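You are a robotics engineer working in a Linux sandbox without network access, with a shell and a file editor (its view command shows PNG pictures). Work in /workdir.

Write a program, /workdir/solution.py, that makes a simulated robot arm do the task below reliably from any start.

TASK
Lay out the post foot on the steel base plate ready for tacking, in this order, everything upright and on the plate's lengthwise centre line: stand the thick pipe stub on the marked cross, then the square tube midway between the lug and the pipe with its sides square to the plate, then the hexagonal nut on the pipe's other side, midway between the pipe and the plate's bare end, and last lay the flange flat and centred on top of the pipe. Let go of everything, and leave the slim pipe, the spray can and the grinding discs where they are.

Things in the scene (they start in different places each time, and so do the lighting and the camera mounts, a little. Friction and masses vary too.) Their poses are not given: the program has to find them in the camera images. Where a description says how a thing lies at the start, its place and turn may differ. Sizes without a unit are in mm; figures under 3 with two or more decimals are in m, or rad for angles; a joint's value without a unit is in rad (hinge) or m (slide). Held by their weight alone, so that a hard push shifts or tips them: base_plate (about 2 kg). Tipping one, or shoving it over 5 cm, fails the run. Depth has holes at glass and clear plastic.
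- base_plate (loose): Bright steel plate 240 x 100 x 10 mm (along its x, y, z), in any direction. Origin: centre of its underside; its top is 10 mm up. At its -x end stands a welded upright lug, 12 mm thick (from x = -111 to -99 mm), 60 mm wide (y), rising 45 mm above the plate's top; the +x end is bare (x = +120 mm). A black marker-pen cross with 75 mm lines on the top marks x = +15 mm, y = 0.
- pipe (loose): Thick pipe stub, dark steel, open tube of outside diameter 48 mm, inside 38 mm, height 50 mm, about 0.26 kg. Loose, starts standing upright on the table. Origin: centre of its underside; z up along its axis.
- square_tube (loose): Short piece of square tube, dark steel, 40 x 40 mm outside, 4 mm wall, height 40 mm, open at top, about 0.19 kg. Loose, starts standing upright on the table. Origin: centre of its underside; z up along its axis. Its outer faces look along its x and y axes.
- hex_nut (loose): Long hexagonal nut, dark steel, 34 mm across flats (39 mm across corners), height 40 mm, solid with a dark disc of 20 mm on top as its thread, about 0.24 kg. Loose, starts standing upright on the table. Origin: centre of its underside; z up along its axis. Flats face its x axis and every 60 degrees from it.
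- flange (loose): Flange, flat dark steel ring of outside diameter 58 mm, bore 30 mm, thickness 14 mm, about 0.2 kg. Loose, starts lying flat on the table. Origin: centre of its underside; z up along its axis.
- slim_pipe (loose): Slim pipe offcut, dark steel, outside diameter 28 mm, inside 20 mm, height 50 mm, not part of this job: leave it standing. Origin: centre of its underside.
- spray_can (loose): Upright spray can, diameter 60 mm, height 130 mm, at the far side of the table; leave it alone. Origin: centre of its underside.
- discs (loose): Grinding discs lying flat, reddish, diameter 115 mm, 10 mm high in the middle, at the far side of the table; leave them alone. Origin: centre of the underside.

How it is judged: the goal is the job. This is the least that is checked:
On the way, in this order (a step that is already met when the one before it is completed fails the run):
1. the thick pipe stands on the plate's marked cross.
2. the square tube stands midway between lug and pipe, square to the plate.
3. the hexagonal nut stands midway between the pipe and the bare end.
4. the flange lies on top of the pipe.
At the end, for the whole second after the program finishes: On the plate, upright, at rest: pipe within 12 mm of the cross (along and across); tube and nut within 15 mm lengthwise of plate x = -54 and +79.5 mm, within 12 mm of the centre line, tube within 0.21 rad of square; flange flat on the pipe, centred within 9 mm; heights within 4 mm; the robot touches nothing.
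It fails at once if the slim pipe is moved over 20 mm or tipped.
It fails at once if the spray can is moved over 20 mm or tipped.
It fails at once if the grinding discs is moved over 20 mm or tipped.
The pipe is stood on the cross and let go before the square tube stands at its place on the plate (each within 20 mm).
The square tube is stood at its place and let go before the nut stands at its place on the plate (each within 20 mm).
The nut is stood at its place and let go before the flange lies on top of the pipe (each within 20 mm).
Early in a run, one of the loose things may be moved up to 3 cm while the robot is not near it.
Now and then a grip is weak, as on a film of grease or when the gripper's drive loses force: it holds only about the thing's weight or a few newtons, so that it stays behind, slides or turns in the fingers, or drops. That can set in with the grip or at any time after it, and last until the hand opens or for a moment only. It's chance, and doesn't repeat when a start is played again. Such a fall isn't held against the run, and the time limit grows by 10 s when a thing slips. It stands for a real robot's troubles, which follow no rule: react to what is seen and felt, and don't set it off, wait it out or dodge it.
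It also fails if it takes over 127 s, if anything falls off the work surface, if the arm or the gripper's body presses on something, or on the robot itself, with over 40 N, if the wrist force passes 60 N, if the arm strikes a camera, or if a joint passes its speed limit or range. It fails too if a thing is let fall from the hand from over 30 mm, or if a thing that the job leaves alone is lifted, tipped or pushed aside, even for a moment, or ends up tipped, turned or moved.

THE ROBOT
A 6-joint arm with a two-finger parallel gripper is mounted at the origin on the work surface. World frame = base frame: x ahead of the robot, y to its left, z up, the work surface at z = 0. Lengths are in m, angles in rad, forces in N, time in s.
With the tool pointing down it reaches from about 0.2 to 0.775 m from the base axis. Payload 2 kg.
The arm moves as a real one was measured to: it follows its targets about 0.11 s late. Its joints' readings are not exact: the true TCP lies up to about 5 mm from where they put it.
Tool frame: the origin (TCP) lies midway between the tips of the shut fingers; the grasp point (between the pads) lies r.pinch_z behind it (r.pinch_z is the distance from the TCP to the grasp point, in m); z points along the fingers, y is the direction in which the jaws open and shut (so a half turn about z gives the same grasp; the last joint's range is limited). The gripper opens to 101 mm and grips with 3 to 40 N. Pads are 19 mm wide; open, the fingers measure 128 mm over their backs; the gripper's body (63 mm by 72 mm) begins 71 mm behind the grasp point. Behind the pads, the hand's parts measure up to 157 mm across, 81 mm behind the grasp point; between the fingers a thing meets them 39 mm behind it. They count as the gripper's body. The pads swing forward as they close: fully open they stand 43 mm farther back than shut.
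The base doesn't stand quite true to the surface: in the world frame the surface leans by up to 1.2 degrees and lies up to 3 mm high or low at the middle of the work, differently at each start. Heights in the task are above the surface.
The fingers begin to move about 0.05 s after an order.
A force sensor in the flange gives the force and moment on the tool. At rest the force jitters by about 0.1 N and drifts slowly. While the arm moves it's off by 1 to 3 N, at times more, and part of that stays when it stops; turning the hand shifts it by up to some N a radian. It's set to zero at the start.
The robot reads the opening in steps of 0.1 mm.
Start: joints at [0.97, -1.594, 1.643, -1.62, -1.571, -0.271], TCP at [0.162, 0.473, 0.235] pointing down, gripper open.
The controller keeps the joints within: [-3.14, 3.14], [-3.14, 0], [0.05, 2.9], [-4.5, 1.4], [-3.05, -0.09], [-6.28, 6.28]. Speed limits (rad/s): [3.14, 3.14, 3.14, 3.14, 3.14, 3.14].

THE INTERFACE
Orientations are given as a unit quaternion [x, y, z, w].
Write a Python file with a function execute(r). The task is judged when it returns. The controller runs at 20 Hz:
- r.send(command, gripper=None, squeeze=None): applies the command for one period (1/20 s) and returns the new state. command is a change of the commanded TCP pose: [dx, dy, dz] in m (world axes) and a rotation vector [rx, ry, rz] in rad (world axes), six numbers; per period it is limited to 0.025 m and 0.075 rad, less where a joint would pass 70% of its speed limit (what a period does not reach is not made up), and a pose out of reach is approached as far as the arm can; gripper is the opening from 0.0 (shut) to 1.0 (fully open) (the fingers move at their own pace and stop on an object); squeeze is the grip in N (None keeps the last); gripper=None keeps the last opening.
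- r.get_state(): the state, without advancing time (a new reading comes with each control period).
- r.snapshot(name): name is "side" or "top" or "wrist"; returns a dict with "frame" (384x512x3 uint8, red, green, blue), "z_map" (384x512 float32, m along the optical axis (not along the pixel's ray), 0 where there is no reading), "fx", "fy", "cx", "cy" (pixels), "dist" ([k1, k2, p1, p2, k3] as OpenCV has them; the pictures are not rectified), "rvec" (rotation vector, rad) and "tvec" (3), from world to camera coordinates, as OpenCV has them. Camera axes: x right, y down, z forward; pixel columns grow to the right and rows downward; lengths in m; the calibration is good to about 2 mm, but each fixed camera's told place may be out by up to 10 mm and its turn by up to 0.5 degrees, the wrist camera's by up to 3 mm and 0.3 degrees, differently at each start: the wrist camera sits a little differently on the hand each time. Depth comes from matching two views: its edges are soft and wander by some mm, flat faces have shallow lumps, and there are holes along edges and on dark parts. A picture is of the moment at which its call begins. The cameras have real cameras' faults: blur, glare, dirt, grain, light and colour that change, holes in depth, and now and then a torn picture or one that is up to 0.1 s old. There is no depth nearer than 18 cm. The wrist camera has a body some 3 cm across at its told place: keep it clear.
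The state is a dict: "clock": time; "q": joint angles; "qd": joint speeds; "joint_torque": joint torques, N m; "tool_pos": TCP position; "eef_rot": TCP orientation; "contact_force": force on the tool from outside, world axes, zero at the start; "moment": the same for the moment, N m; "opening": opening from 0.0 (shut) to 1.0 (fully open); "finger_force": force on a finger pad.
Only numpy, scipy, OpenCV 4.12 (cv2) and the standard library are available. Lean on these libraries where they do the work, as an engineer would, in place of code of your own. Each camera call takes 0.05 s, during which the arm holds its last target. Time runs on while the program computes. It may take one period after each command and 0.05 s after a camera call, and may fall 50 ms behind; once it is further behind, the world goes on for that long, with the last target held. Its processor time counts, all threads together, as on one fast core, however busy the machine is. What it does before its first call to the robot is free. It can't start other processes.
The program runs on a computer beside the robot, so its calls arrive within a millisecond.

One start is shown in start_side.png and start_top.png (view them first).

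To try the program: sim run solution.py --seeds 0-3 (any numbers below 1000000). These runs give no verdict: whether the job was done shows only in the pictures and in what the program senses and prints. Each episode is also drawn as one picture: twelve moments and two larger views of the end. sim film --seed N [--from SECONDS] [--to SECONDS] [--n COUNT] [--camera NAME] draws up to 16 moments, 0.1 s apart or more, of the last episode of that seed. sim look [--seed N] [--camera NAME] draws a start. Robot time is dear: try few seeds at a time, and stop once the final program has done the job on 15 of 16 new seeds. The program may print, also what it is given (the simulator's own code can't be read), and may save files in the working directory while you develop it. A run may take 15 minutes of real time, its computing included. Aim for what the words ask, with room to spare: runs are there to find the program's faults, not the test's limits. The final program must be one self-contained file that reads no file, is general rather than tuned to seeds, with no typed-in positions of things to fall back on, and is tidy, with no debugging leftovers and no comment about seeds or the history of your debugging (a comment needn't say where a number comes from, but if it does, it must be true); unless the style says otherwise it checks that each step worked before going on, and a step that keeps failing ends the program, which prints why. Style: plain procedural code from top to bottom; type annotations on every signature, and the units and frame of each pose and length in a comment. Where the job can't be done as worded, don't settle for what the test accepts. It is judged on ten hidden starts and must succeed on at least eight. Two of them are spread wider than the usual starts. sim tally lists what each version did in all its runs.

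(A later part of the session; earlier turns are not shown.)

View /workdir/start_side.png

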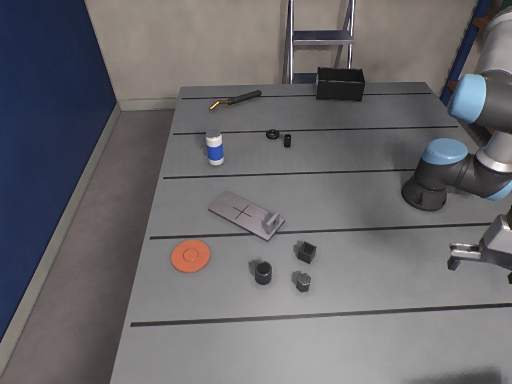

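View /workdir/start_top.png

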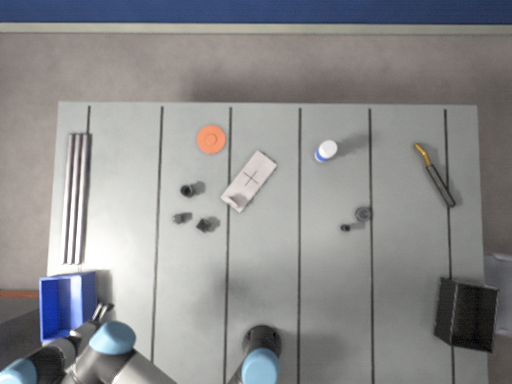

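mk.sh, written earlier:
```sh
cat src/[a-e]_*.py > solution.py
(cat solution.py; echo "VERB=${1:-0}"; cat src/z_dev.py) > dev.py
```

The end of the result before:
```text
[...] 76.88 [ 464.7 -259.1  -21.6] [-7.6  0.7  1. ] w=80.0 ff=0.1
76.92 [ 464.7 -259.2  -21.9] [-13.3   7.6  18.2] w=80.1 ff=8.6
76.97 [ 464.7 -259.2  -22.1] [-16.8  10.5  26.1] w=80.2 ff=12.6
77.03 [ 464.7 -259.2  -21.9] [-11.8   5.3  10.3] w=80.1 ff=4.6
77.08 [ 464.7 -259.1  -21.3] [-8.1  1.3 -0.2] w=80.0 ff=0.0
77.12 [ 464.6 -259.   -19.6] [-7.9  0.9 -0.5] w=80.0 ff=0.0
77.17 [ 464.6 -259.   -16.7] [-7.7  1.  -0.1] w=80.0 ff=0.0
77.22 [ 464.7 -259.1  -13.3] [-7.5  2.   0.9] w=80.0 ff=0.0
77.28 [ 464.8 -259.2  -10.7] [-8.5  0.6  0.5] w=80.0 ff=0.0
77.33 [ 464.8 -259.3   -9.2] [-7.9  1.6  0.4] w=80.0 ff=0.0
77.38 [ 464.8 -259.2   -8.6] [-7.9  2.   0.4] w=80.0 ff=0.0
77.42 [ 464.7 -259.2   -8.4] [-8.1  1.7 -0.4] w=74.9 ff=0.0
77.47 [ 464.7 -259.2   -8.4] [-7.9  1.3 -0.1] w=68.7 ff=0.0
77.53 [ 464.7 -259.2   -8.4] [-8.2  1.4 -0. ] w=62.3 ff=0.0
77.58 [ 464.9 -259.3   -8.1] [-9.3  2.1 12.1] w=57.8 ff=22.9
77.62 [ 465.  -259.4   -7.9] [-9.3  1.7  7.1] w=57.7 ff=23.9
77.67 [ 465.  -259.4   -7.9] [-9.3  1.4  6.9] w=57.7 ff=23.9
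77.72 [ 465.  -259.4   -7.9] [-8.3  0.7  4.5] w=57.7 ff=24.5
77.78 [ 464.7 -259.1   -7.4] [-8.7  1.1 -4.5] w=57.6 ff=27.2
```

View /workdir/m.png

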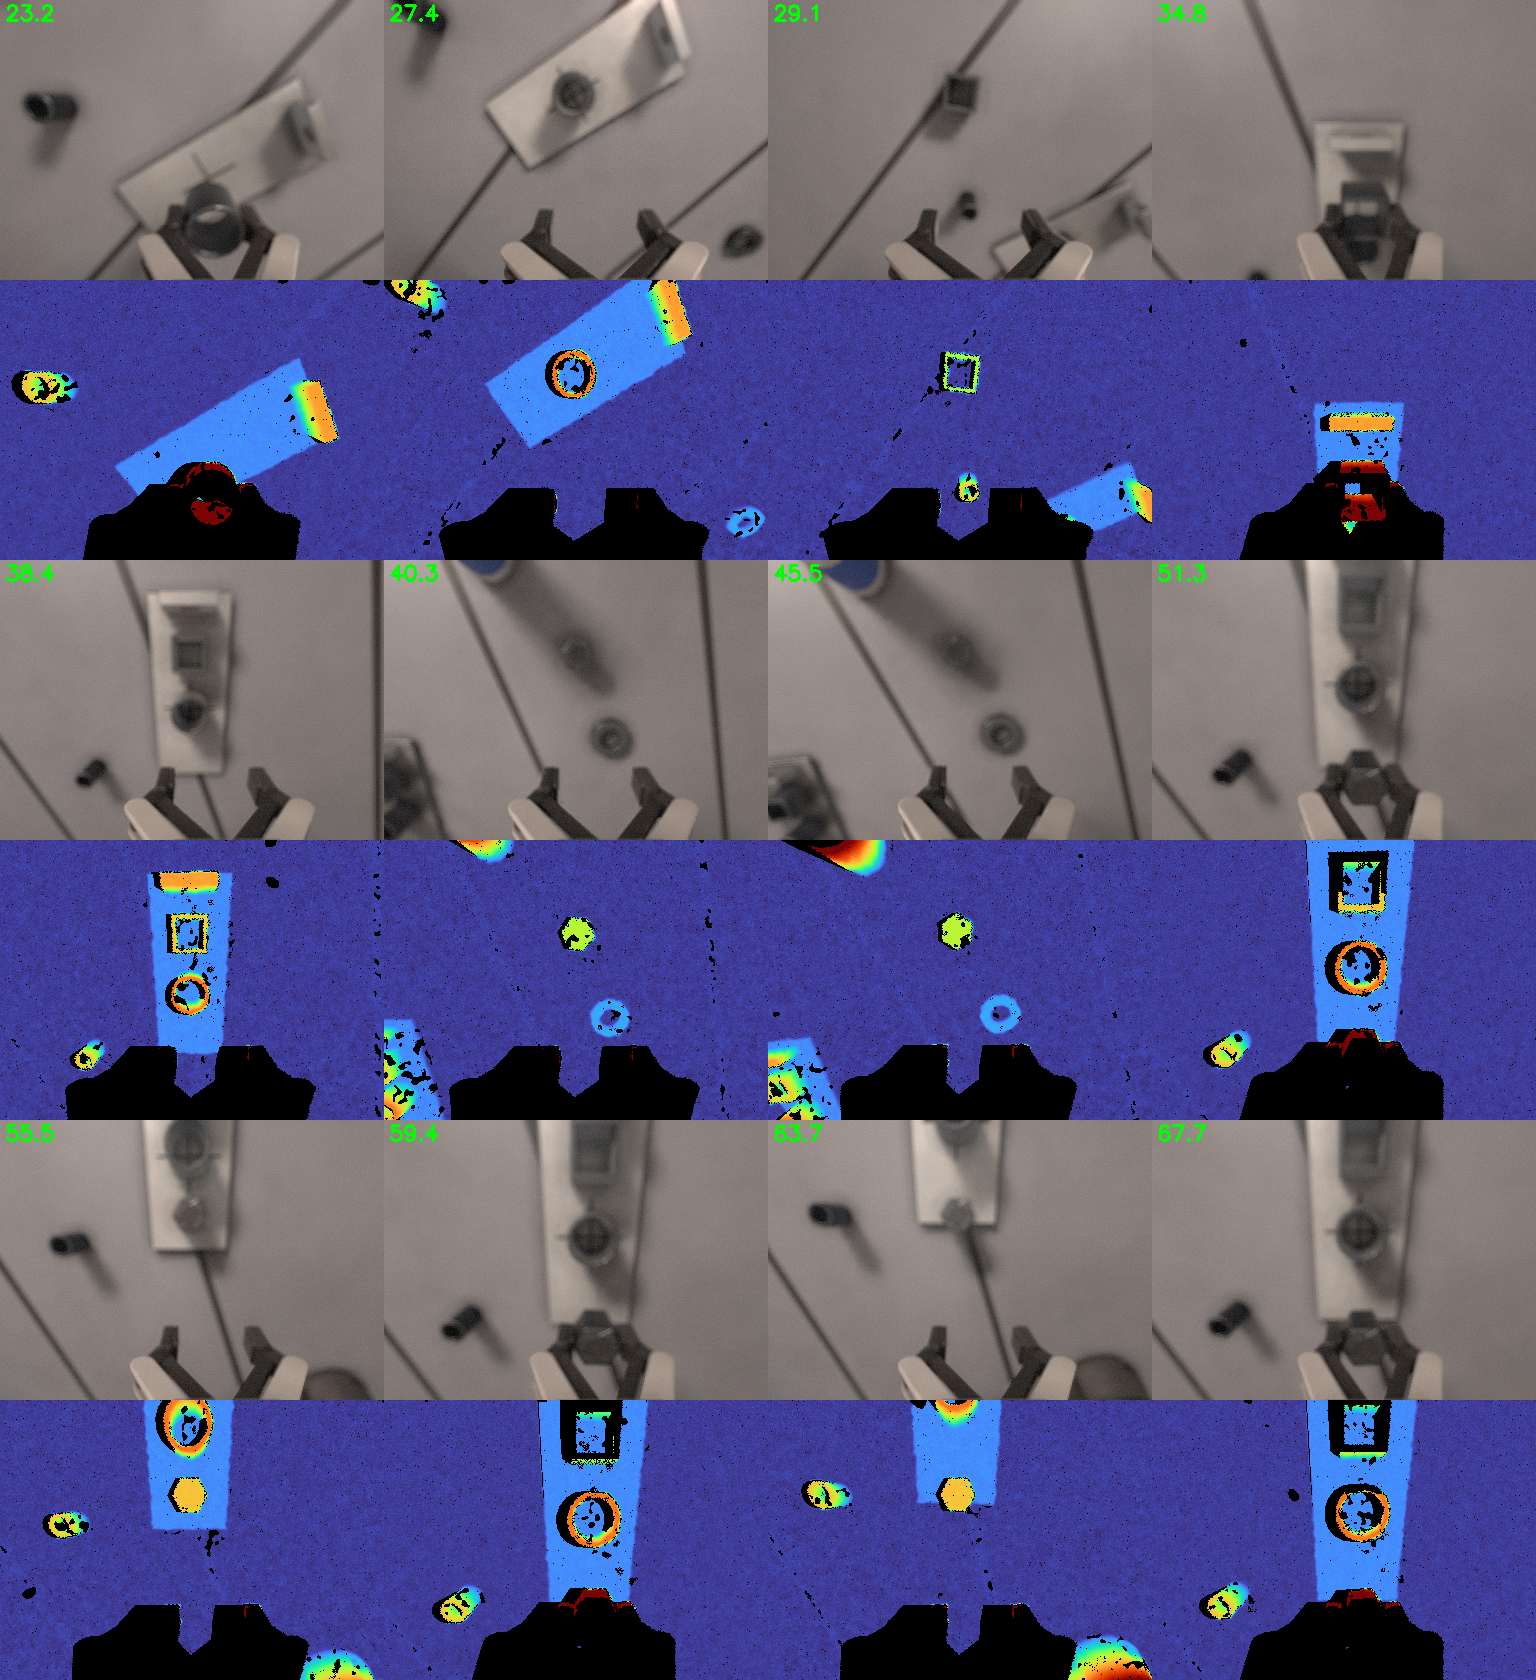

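```bash
cd /workdir; cat > ed.py <<'E'
def rep(f,a,b):
    p=f'src/{f}.py'; s=open(p).read(); assert s.count(a)==1,(f,a,s.count(a)); open(p,'w').write(s.replace(a,b))
def fn(f,name,new):
    import re
    p=f'src/{f}.py'; s=open(p).read()
    m=re.search(rf'^def {name}\(.*?(?=^\n\n(?:def |# ---)|\Z)',s,re.S|re.M); assert m,name
    s=s[:m.start()]+new.lstrip('\n')+s[m.end():]
    open(p,'w').write(re.sub(r'\n{4,}','\n\n\n',s))
E
cat > p1.py <<'E'
from ed import *
rep('c_vision',"    face = solid - bore\n    beside = (1 - face) * (radius < shape[\"width\"] / 2 + BORDER) * (radius > shape[\"bore\"] / 2 - BORDER)\n",
'''    face = solid - bore
    beside = (1 - face) * (radius < shape["width"] / 2 + BORDER) * (radius > shape["bore"] / 2 - BORDER)
    if "length" in shape and cell <= 0.002:
        # A fine fit weighs the plate's edge alone, so that a hidden end cannot draw it lengthwise.
        face *= radius > shape["width"] / 2 - BORDER
''')
fn('c_vision','capture','''
def capture(rig: dict) -> dict:
    """Let the arm come to rest, take a wrist view and add it to the obstacle map."""
    wait(rig, 0.35)
    state = rig["robot"].get_state()
    camera_side = Rotation.from_quat(state["eef_rot"]).apply([1, 0, 0])
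    rig["pos"] = np.array(state["tool_pos"])
    rig["yaw"] += wrapped(bearing(camera_side) - rig["yaw"])
    view = make_view(rig["robot"].snapshot("wrist"), np.array([*turned(rig["camera_fix"], rig["yaw"]), 0.0]))
    nearby = np.linalg.norm(view["points"][..., :2] - view["eye"][:2], axis=2) < 0.28
    below_fingers = view["points"][..., 2] < rig["pos"][2] - 0.010
    update_map(rig, view, nearby & below_fingers)
    return view
''')
fn('b_motion','feel_down','''
def feel_down(rig: dict, slow_z: float, floor_z: float, holding: str = "") -> bool:
    """Lower the TCP, creeping below slow_z, until it meets something or reaches floor_z (m, world).

    Returns whether it met something. A push felt at speed may be sensor error, so it is
    tried again at a creep. Stops early if the part named by `holding` is lost.
    """
    rest = wait(rig, 0.25)[2]
    speed = 0.0  # m/s
    while rig["pos"][2] > floor_z + 1e-6:
        speed = min(speed + 0.02, 0.04, 0.008 + 6.0 * max(rig["pos"][2] - slow_z, 0.0))
        z = max(rig["pos"][2] - speed * PERIOD, floor_z)
        state = step(rig, np.array([*rig["pos"][:2], z]), rig["yaw"])
        if state["contact_force"][2] - rest > 4.0:
            felt_z = state["tool_pos"][2]
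            if felt_z <= slow_z:
                step(rig, np.array([*rig["pos"][:2], felt_z]), rig["yaw"])
                return True
            slow_z = felt_z + 0.002
            step(rig, np.array([*rig["pos"][:2], slow_z]), rig["yaw"])
            rest = wait(rig, 0.35)[2]
        if holding and not has_part(rig, holding):
            break
    return False
''')
rep('e_task','hand_yaws(pose, pose[2], shape','hand_yaws(pose, pose[2] + np.pi / 2, shape')
rep('e_task','grip_z - drop + 0.006, grip_z - drop - 0.005','grip_z - drop + 0.005, grip_z - drop - 0.005')
rep('e_task','''    move(rig, np.array([*pose[:2], grip_z + shape["height"] - JOB[name]["tips"] + 0.005]), yaw)''','''    move(rig, np.array([*pose[:2], grip_z + shape["height"] - JOB[name]["tips"] + 0.003]), yaw)''')
fn('e_task','place','''
def place(rig: dict, name: str) -> bool:
    """Carry the held part to its place and set it down; returns False, at once, if it is lost."""
    base, xy, view = JOB[name]["base"], place_of(rig, name), rig["plate_view"]
    yaws = hand_yaws(xy, rig["plate"][2], np.pi / 2 if name == "tube" else np.pi / 6)
    yaw, _ = roomiest_yaw(rig, name, xy, base, yaws)
    hover = np.array([*xy, tcp_z(view, name, xy, CARRY_HEIGHT)])
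    seat_z = tcp_z(view, name, xy, base)
    slack = SHAPES[name]["height"] - JOB[name]["tips"]  # m that it may have slid down the pads
    return (move(rig, hover, yaw, 0.35, clearest_bulge(rig, rig["pos"], hover), name)
            and move(rig, np.array([*xy, min(seat_z + slack + 0.003, hover[2])]), yaw, holding=name)
            and feel_down(rig, seat_z + 0.002, seat_z - 0.006, name))
''')
rep('e_task','place(rig, name, found["view"])','place(rig, name)')
fn('e_task','follow_plate','''
def follow_plate(rig: dict, view: dict) -> bool:
    """Update the plate's pose from a view; returns whether the plate was seen well enough."""
    pose, score = refine(view, "plate", 0.0, rig["plate"], 0.045)
    if score > 0.3:
        rig["plate"], rig["plate_view"] = pose, view
    return score > 0.3
''')
rep('e_task','''        plate = find(rig, "plate")
        rig["plate"] = facing_bare_end(plate["view"], plate["pose"])
        pipe = find(rig, "pipe")["pose"]
        calibrate_camera(rig, "pipe", pipe[:2])
''','''        pipe = find(rig, "pipe")["pose"]
        calibrate_camera(rig, "pipe", pipe[:2])
        plate = find(rig, "plate")
        rig["plate"], rig["plate_view"] = facing_bare_end(plate["view"], plate["pose"]), plate["view"]
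''')
rep('a_head','SQUEEZE = 25.0','SQUEEZE = 20.0')
E
python3 p1.py; sh mk.sh 0; cat > t2.py <<'E'
import pickle
from solution import *
np.set_printoptions(precision=4,suppress=True)
sh,log=pickle.load(open('d/r0.pkl','rb'))
for p in sh[1:]:
    v=make_view(p,np.zeros(3))
    print(round(p['state']['clock'],1),refine(v,'plate',0,np.array([.47,.1,2.75]),0.045))
E
python3 t2.py
```

```text
1.6 (array([0.46  , 0.114 , 2.8198]), 0.5987519025802612)
2.9 (array([0.458 , 0.115 , 2.8285]), 0.8004229068756104)
4.2 (array([0.456 , 0.116 , 2.8285]), 0.8257118463516235)
5.6 (array([0.456 , 0.118 , 2.8111]), 0.511415421962738)
7.0 (array([0.455 , 0.119 , 2.8111]), 0.3696359694004059)
9.4 (array([0.458 , 0.116 , 2.8285]), 0.8131718039512634)
10.9 (array([0.46  , 0.117 , 2.8285]), 0.7017843127250671)
12.7 (array([0.464 , 0.118 , 2.8285]), 0.10767360031604767)
16.6 (array([0.461 , 0.112 , 2.8373]), 0.5798041820526123)
17.1 (array([0.461 , 0.112 , 2.8373]), 0.5874609351158142)
23.2 (array([0.458 , 0.115 , 2.8285]), 0.560591459274292)
27.4 (array([0.456 , 0.116 , 2.8285]), 0.7530040144920349)
29.1 (array([0.462 , 0.116 , 2.8024]), 0.29180023074150085)
34.8 (array([0.459 , 0.115 , 2.8373]), 0.37298890948295593)
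38.4 (array([0.459 , 0.117 , 2.8285]), 0.7408415079116821)
40.3 (array([0.455 , 0.115 , 2.8285]), 0.5503763556480408)
45.5 (array([0.457 , 0.116 , 2.8111]), 0.4138364791870117)
51.3 (array([0.435 , 0.125 , 2.8285]), 0.6224081516265869)
55.5 (array([0.459 , 0.118 , 2.8285]), 0.5030165314674377)
59.4 (array([0.428 , 0.127 , 2.8285]), 0.565039873123169)
63.7 (array([0.459 , 0.118 , 2.8198]), 0.3557377755641937)
67.7 (array([0.459 , 0.117 , 2.8285]), 0.5667774677276611)
72.0 (array([0.458 , 0.118 , 2.8198]), 0.4791887104511261)
74.2 (array([0.454 , 0.116 , 2.8285]), 0.4013909101486206)
81.2 (array([0.459 , 0.116 , 2.8373]), 0.5003493428230286)
84.5 (array([0.458 , 0.118 , 2.8285]), 0.6491761803627014)
89.1 (array([0.46  , 0.116 , 2.8285]), 0.4906609058380127)
92.5 (array([0.459 , 0.118 , 2.8285]), 0.6470636129379272)
97.2 (array([0.46  , 0.116 , 2.8285]), 0.4900533854961395)
100.5 (array([0.458 , 0.118 , 2.8285]), 0.6513506174087524)
105.2 (array([0.459 , 0.116 , 2.8373]), 0.4920831322669983)
108.5 (array([0.459 , 0.118 , 2.8373]), 0.6419362425804138)
```

```bash
cd /workdir; sim run dev.py --seeds 2-5
```

```text
seed 2: ran (72.3 s, 0.5 s of it while the program computed)
  peaks (forces smoothed over 0.04 s; joint_speed as a share of its limit): {'wrist_N': 9.14, 'joint_speed': 0.48}
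  printed:
        14.9 calibrate_camera [ 0.0025 -0.0007]
        21.68 feel_down (False, array([0.]), ())
        25.88 feel_down (True, array([-0.0019]), ('pipe',))
    pipe: -1.7 mm along, +1.1 mm across, +0.00 rad
        32.68 feel_down (False, array([0.]), ())
        38.53 feel_down (True, array([-0.0013]), ('tube',))
    tube: +2.2 mm along, -0.7 mm across, +0.00 rad
        45.45 feel_down (False, array([0.]), ())
        51.7 feel_down (True, array([-0.0024]), ('nut',))
    nut: -1.7 mm along, +0.4 mm across, +0.00 rad
        58.43 feel_down (True, array([-0.0036]), ())
    flange: not carried through at 59.4 s, looking again
        64.78 feel_down (True, array([-0.0037]), ())
        68.88 feel_down (True, array([-0.0004]), ('flange',))
    flange: +0.3 mm along, -1.4 mm across, +0.00 rad
    done at 71.0 s
    log 2
seed 3: ran (82.75 s, 0.65 s of it while the program computed)
  peaks (forces smoothed over 0.04 s; joint_speed as a share of its limit): {'wrist_N': 22.55, 'joint_speed': 0.49}
  printed:
        15.0 calibrate_camera [ 0.0003 -0.0018]
        21.93 feel_down (False, array([0.]), ())
        25.98 feel_down (True, array([-0.002]), ('pipe',))
    pipe: -1.0 mm along, -1.7 mm across, +0.00 rad
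        32.3 feel_down (False, array([0.]), ())
        39.4 feel_down (True, array([-0.0015]), ('tube',))
    tube: +1.4 mm along, +0.4 mm across, +0.02 rad
        45.77 feel_down (False, array([0.]), ())
        51.07 feel_down (True, array([-0.0014]), ('nut',))
    nut: -1.2 mm along, +1.2 mm across, +0.00 rad
        58.55 feel_down (True, array([-0.0059]), ())
        62.85 feel_down (True, array([-0.0026]), ('flange',))
    flange: +11.5 mm along, -1.9 mm across, +0.00 rad
        68.47 feel_down (False, array([-0.01]), ())
        71.27 feel_down (True, array([0.0025]), ('flange',))
    flange: -10.3 mm along, +0.1 mm across, +0.00 rad
        76.88 feel_down (False, array([-0.01]), ())
        79.28 feel_down (True, array([-0.0018]), ('flange',))
    flange: +1.4 mm along, +0.4 mm across, +0.00 rad
    done at 81.5 s
    log 3
seed 4: ran (66.35 s, 0.5 s of it while the program computed)
  peaks (forces smoothed over 0.04 s; joint_speed as a share of its limit): {'wrist_N': 16.45, 'joint_speed': 0.48}
  printed:
        15.6 calibrate_camera [ 0.0001 -0.0014]
        23.18 feel_down (False, array([0.]), ())
        28.68 feel_down (True, array([-0.0022]), ('pipe',))
    pipe: -1.4 mm along, -0.4 mm across, +0.00 rad
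        34.94 feel_down (False, array([0.]), ())
        39.19 feel_down (True, array([-0.0018]), ('tube',))
    tube: +1.7 mm along, -1.0 mm across, +0.00 rad
        45.4 feel_down (False, array([0.]), ())
        51.6 feel_down (True, array([-0.0024]), ('nut',))
    nut: -1.2 mm along, +1.9 mm across, +0.00 rad
        57.88 feel_down (True, array([-0.0021]), ())
        62.93 feel_down (True, array([0.0017]), ('flange',))
    flange: +1.2 mm along, -1.9 mm across, +0.00 rad
    done at 65.0 s
    log 1
seed 5: ran (93.42 s, 0.77 s of it while the program computed)
  peaks (forces smoothed over 0.04 s; joint_speed as a share of its limit): {'wrist_N': 14.9, 'joint_speed': 0.48}
  printed:
        15.4 calibrate_camera [-0.0017 -0.0004]
        24.24 feel_down (False, array([0.]), ())
        30.19 feel_down (True, array([-0.0021]), ('pipe',))
    pipe: +10.7 mm along, +1.6 mm across, +0.00 rad
        35.06 feel_down (False, array([0.]), ())
        38.21 feel_down (True, array([-0.0017]), ('pipe',))
    pipe: +9.2 mm along, -0.2 mm across, +0.00 rad
        43.82 feel_down (False, array([0.]), ())
        47.02 feel_down (True, array([-0.0017]), ('pipe',))
    pipe: -20.1 mm along, -2.4 mm across, +0.00 rad
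        51.78 feel_down (False, array([0.]), ())
        54.98 feel_down (True, array([-0.0016]), ('pipe',))
    pipe: +0.2 mm along, +1.0 mm across, +0.00 rad
        61.39 feel_down (False, array([0.]), ())
        67.09 feel_down (True, array([-0.0022]), ('tube',))
    tube: +1.2 mm along, +0.7 mm across, -0.02 rad
        73.51 feel_down (False, array([0.]), ())
        77.91 feel_down (True, array([-0.0018]), ('nut',))
    nut: +1.2 mm along, +0.7 mm across, +0.00 rad
        84.75 feel_down (True, array([-0.0036]), ())
        89.95 feel_down (True, array([0.0022]), ('flange',))
    flange: +1.7 mm along, -1.4 mm across, +0.00 rad
    done at 92.1 s
    log 4
seed 2 drawn, picture: /workdir/pics/film_9_2.png
seed 3 drawn, picture: /workdir/pics/film_9_3.png
seed 4 drawn, picture: /workdir/pics/film_9_4.png
seed 5 drawn, picture: /workdir/pics/film_9_5.png
4 run
```

```bash
cd /workdir; python3 show.py 3 52 82; cp m.png m2.png; python3 show.py 4 15 60; python3 lg.py 2 58.6 59.5; cat > ff.py <<'E'
import sys,pickle,numpy as np
for i in sys.argv[1:]:
  sh,log=pickle.load(open(f'd/r{i}.pkl','rb')); print('log',i); last=0;lw=0
  for l in log:
    f=l['finger_force'];w=l['opening']*101
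    if abs(f-last)>3 or (f>1 and abs(w-lw)>0.35): print(f"  {l['clock']:.2f} z={l['tool_pos'][2]*1000:.0f} w={w:.1f} ff={f:.1f}",end=';' if f>0 else '\n'); last=f;lw=w
E
python3 ff.py 1 2 3 4
```

View /workdir/m.png

View /workdir/m2.png

```text

58.63 [640.9 217.4 -15.7] [-1.1 -1.4  0.3] w=80.0 ff=0.0
58.68 [641.  217.4 -12.3] [-1.  -1.2 -0.1] w=80.0 ff=0.0
58.73 [641.2 217.4  -9.6] [-2.4 -1.6 -0.5] w=80.0 ff=0.0
58.78 [641.2 217.4  -8.1] [-2.4 -1.  -0. ] w=80.0 ff=0.0
58.83 [641.2 217.4  -7.5] [-1.2 -0.9 -0.6] w=80.0 ff=0.0
58.88 [641.1 217.4  -7.3] [-1.5 -0.9 -1.1] w=74.9 ff=0.0
58.93 [641.1 217.4  -7.3] [-1.2 -1.  -1.1] w=68.7 ff=0.0
58.98 [641.1 217.4  -7.3] [-1.1 -0.9 -1.1] w=62.3 ff=0.0
59.03 [641.1 217.5  -7.2] [-5.7 -2.6 12.2] w=57.0 ff=16.3
59.08 [641.4 217.5  -6.8] [-1.4 -1.4  3.6] w=56.9 ff=20.7
59.13 [641.4 217.5  -6.9] [-1.5 -1.2  3.8] w=56.9 ff=20.7
59.18 [641.3 217.5  -6.8] [-0.9 -0.9  0.4] w=56.5 ff=16.9
59.23 [641.  217.4  -6.4] [-1.  -1.3 -2.1] w=56.2 ff=18.1
59.28 [640.7 217.3  -4.3] [-2.1 -0.7 -2.9] w=56.2 ff=14.7
59.33 [640.6 217.3   0.2] [-1.5 -2.4 -2.1] w=56.2 ff=10.7
59.38 [640.7 217.4   7.1] [-1.5 -2.7 -0.7] w=51.6 ff=0.0
59.43 [640.9 217.4  15.3] [-2.4 -2.3  0.2] w=48.1 ff=0.0
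59.48 [641.5 217.5  21.5] [-1.7 -0.9  1.1] w=53.1 ff=0.0
log 1
  23.52 z=7 w=47.0 ff=17.3;  28.62 z=19 w=47.0 ff=20.6;  28.77 z=19 w=52.1 ff=0.0
  35.29 z=5 w=39.7 ff=20.0;  39.29 z=15 w=44.8 ff=0.0
  45.75 z=4 w=33.9 ff=19.6;  51.70 z=18 w=39.0 ff=0.0
  57.83 z=-17 w=80.0 ff=2.7;  57.88 z=-17 w=80.1 ff=6.8;  57.93 z=-17 w=80.1 ff=2.1;  58.48 z=-4 w=58.0 ff=17.1;  58.68 z=-3 w=57.7 ff=22.1;  63.03 z=54 w=62.8 ff=0.0
log 2
  22.02 z=10 w=47.4 ff=17.7;  25.82 z=17 w=47.3 ff=20.9;  25.98 z=17 w=52.3 ff=0.0
  33.03 z=-1 w=39.8 ff=18.9;  38.63 z=15 w=44.8 ff=0.0
  45.80 z=9 w=33.7 ff=19.7;  51.80 z=15 w=38.7 ff=0.0
  58.38 z=-21 w=80.1 ff=3.3;  58.53 z=-20 w=80.0 ff=0.0
  59.03 z=-7 w=57.0 ff=16.3;  59.08 z=-7 w=56.9 ff=20.7;  59.18 z=-7 w=56.5 ff=16.9;  59.23 z=-6 w=56.2 ff=18.1;  59.28 z=-4 w=56.2 ff=14.7;  59.33 z=0 w=56.2 ff=10.7;  59.38 z=7 w=51.6 ff=0.0
  64.73 z=-21 w=80.1 ff=3.2;  64.88 z=-20 w=80.0 ff=0.0
  65.38 z=-7 w=57.4 ff=18.0;  65.58 z=-7 w=57.2 ff=21.8;  68.98 z=50 w=62.3 ff=0.0
log 3
  22.28 z=5 w=48.3 ff=18.0;  25.93 z=15 w=48.2 ff=21.2;  26.08 z=15 w=53.3 ff=0.0
  32.65 z=6 w=39.7 ff=21.1;  39.50 z=11 w=44.7 ff=0.0
  46.12 z=0 w=33.7 ff=18.7;  51.17 z=15 w=38.7 ff=0.0
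  58.45 z=-27 w=80.0 ff=1.2;  58.55 z=-27 w=80.1 ff=5.5;  58.60 z=-27 w=80.1 ff=1.7;  59.15 z=-13 w=58.0 ff=20.1;  62.95 z=46 w=62.9 ff=0.0
  69.12 z=47 w=56.4 ff=16.9;  69.32 z=48 w=56.0 ff=22.6;  70.52 z=51 w=55.8 ff=26.4;  71.37 z=51 w=60.8 ff=0.0
  77.53 z=46 w=56.3 ff=15.8;  77.58 z=47 w=56.2 ff=19.7;  79.28 z=47 w=56.0 ff=22.9;  79.38 z=47 w=61.1 ff=0.0
log 4
  24.59 z=13 w=47.7 ff=18.8;  30.29 z=15 w=52.7 ff=0.0
  35.41 z=15 w=47.9 ff=19.2;  38.31 z=15 w=52.9 ff=0.0
  44.17 z=15 w=48.3 ff=18.7;  47.12 z=16 w=53.3 ff=0.0
  52.13 z=16 w=48.5 ff=18.6;  55.08 z=15 w=53.4 ff=0.0
  61.74 z=7 w=39.7 ff=20.7;  67.19 z=13 w=44.7 ff=0.0
  73.86 z=-0 w=34.7 ff=18.8;  78.01 z=12 w=39.8 ff=0.0
  84.70 z=-32 w=80.1 ff=4.1;  84.85 z=-31 w=80.0 ff=0.0
  85.35 z=-18 w=57.8 ff=18.8;  85.55 z=-17 w=57.6 ff=22.0;  86.10 z=56 w=55.6 ff=33.1;  89.30 z=51 w=55.7 ff=30.1;  90.05 z=51 w=60.7 ff=0.0
```

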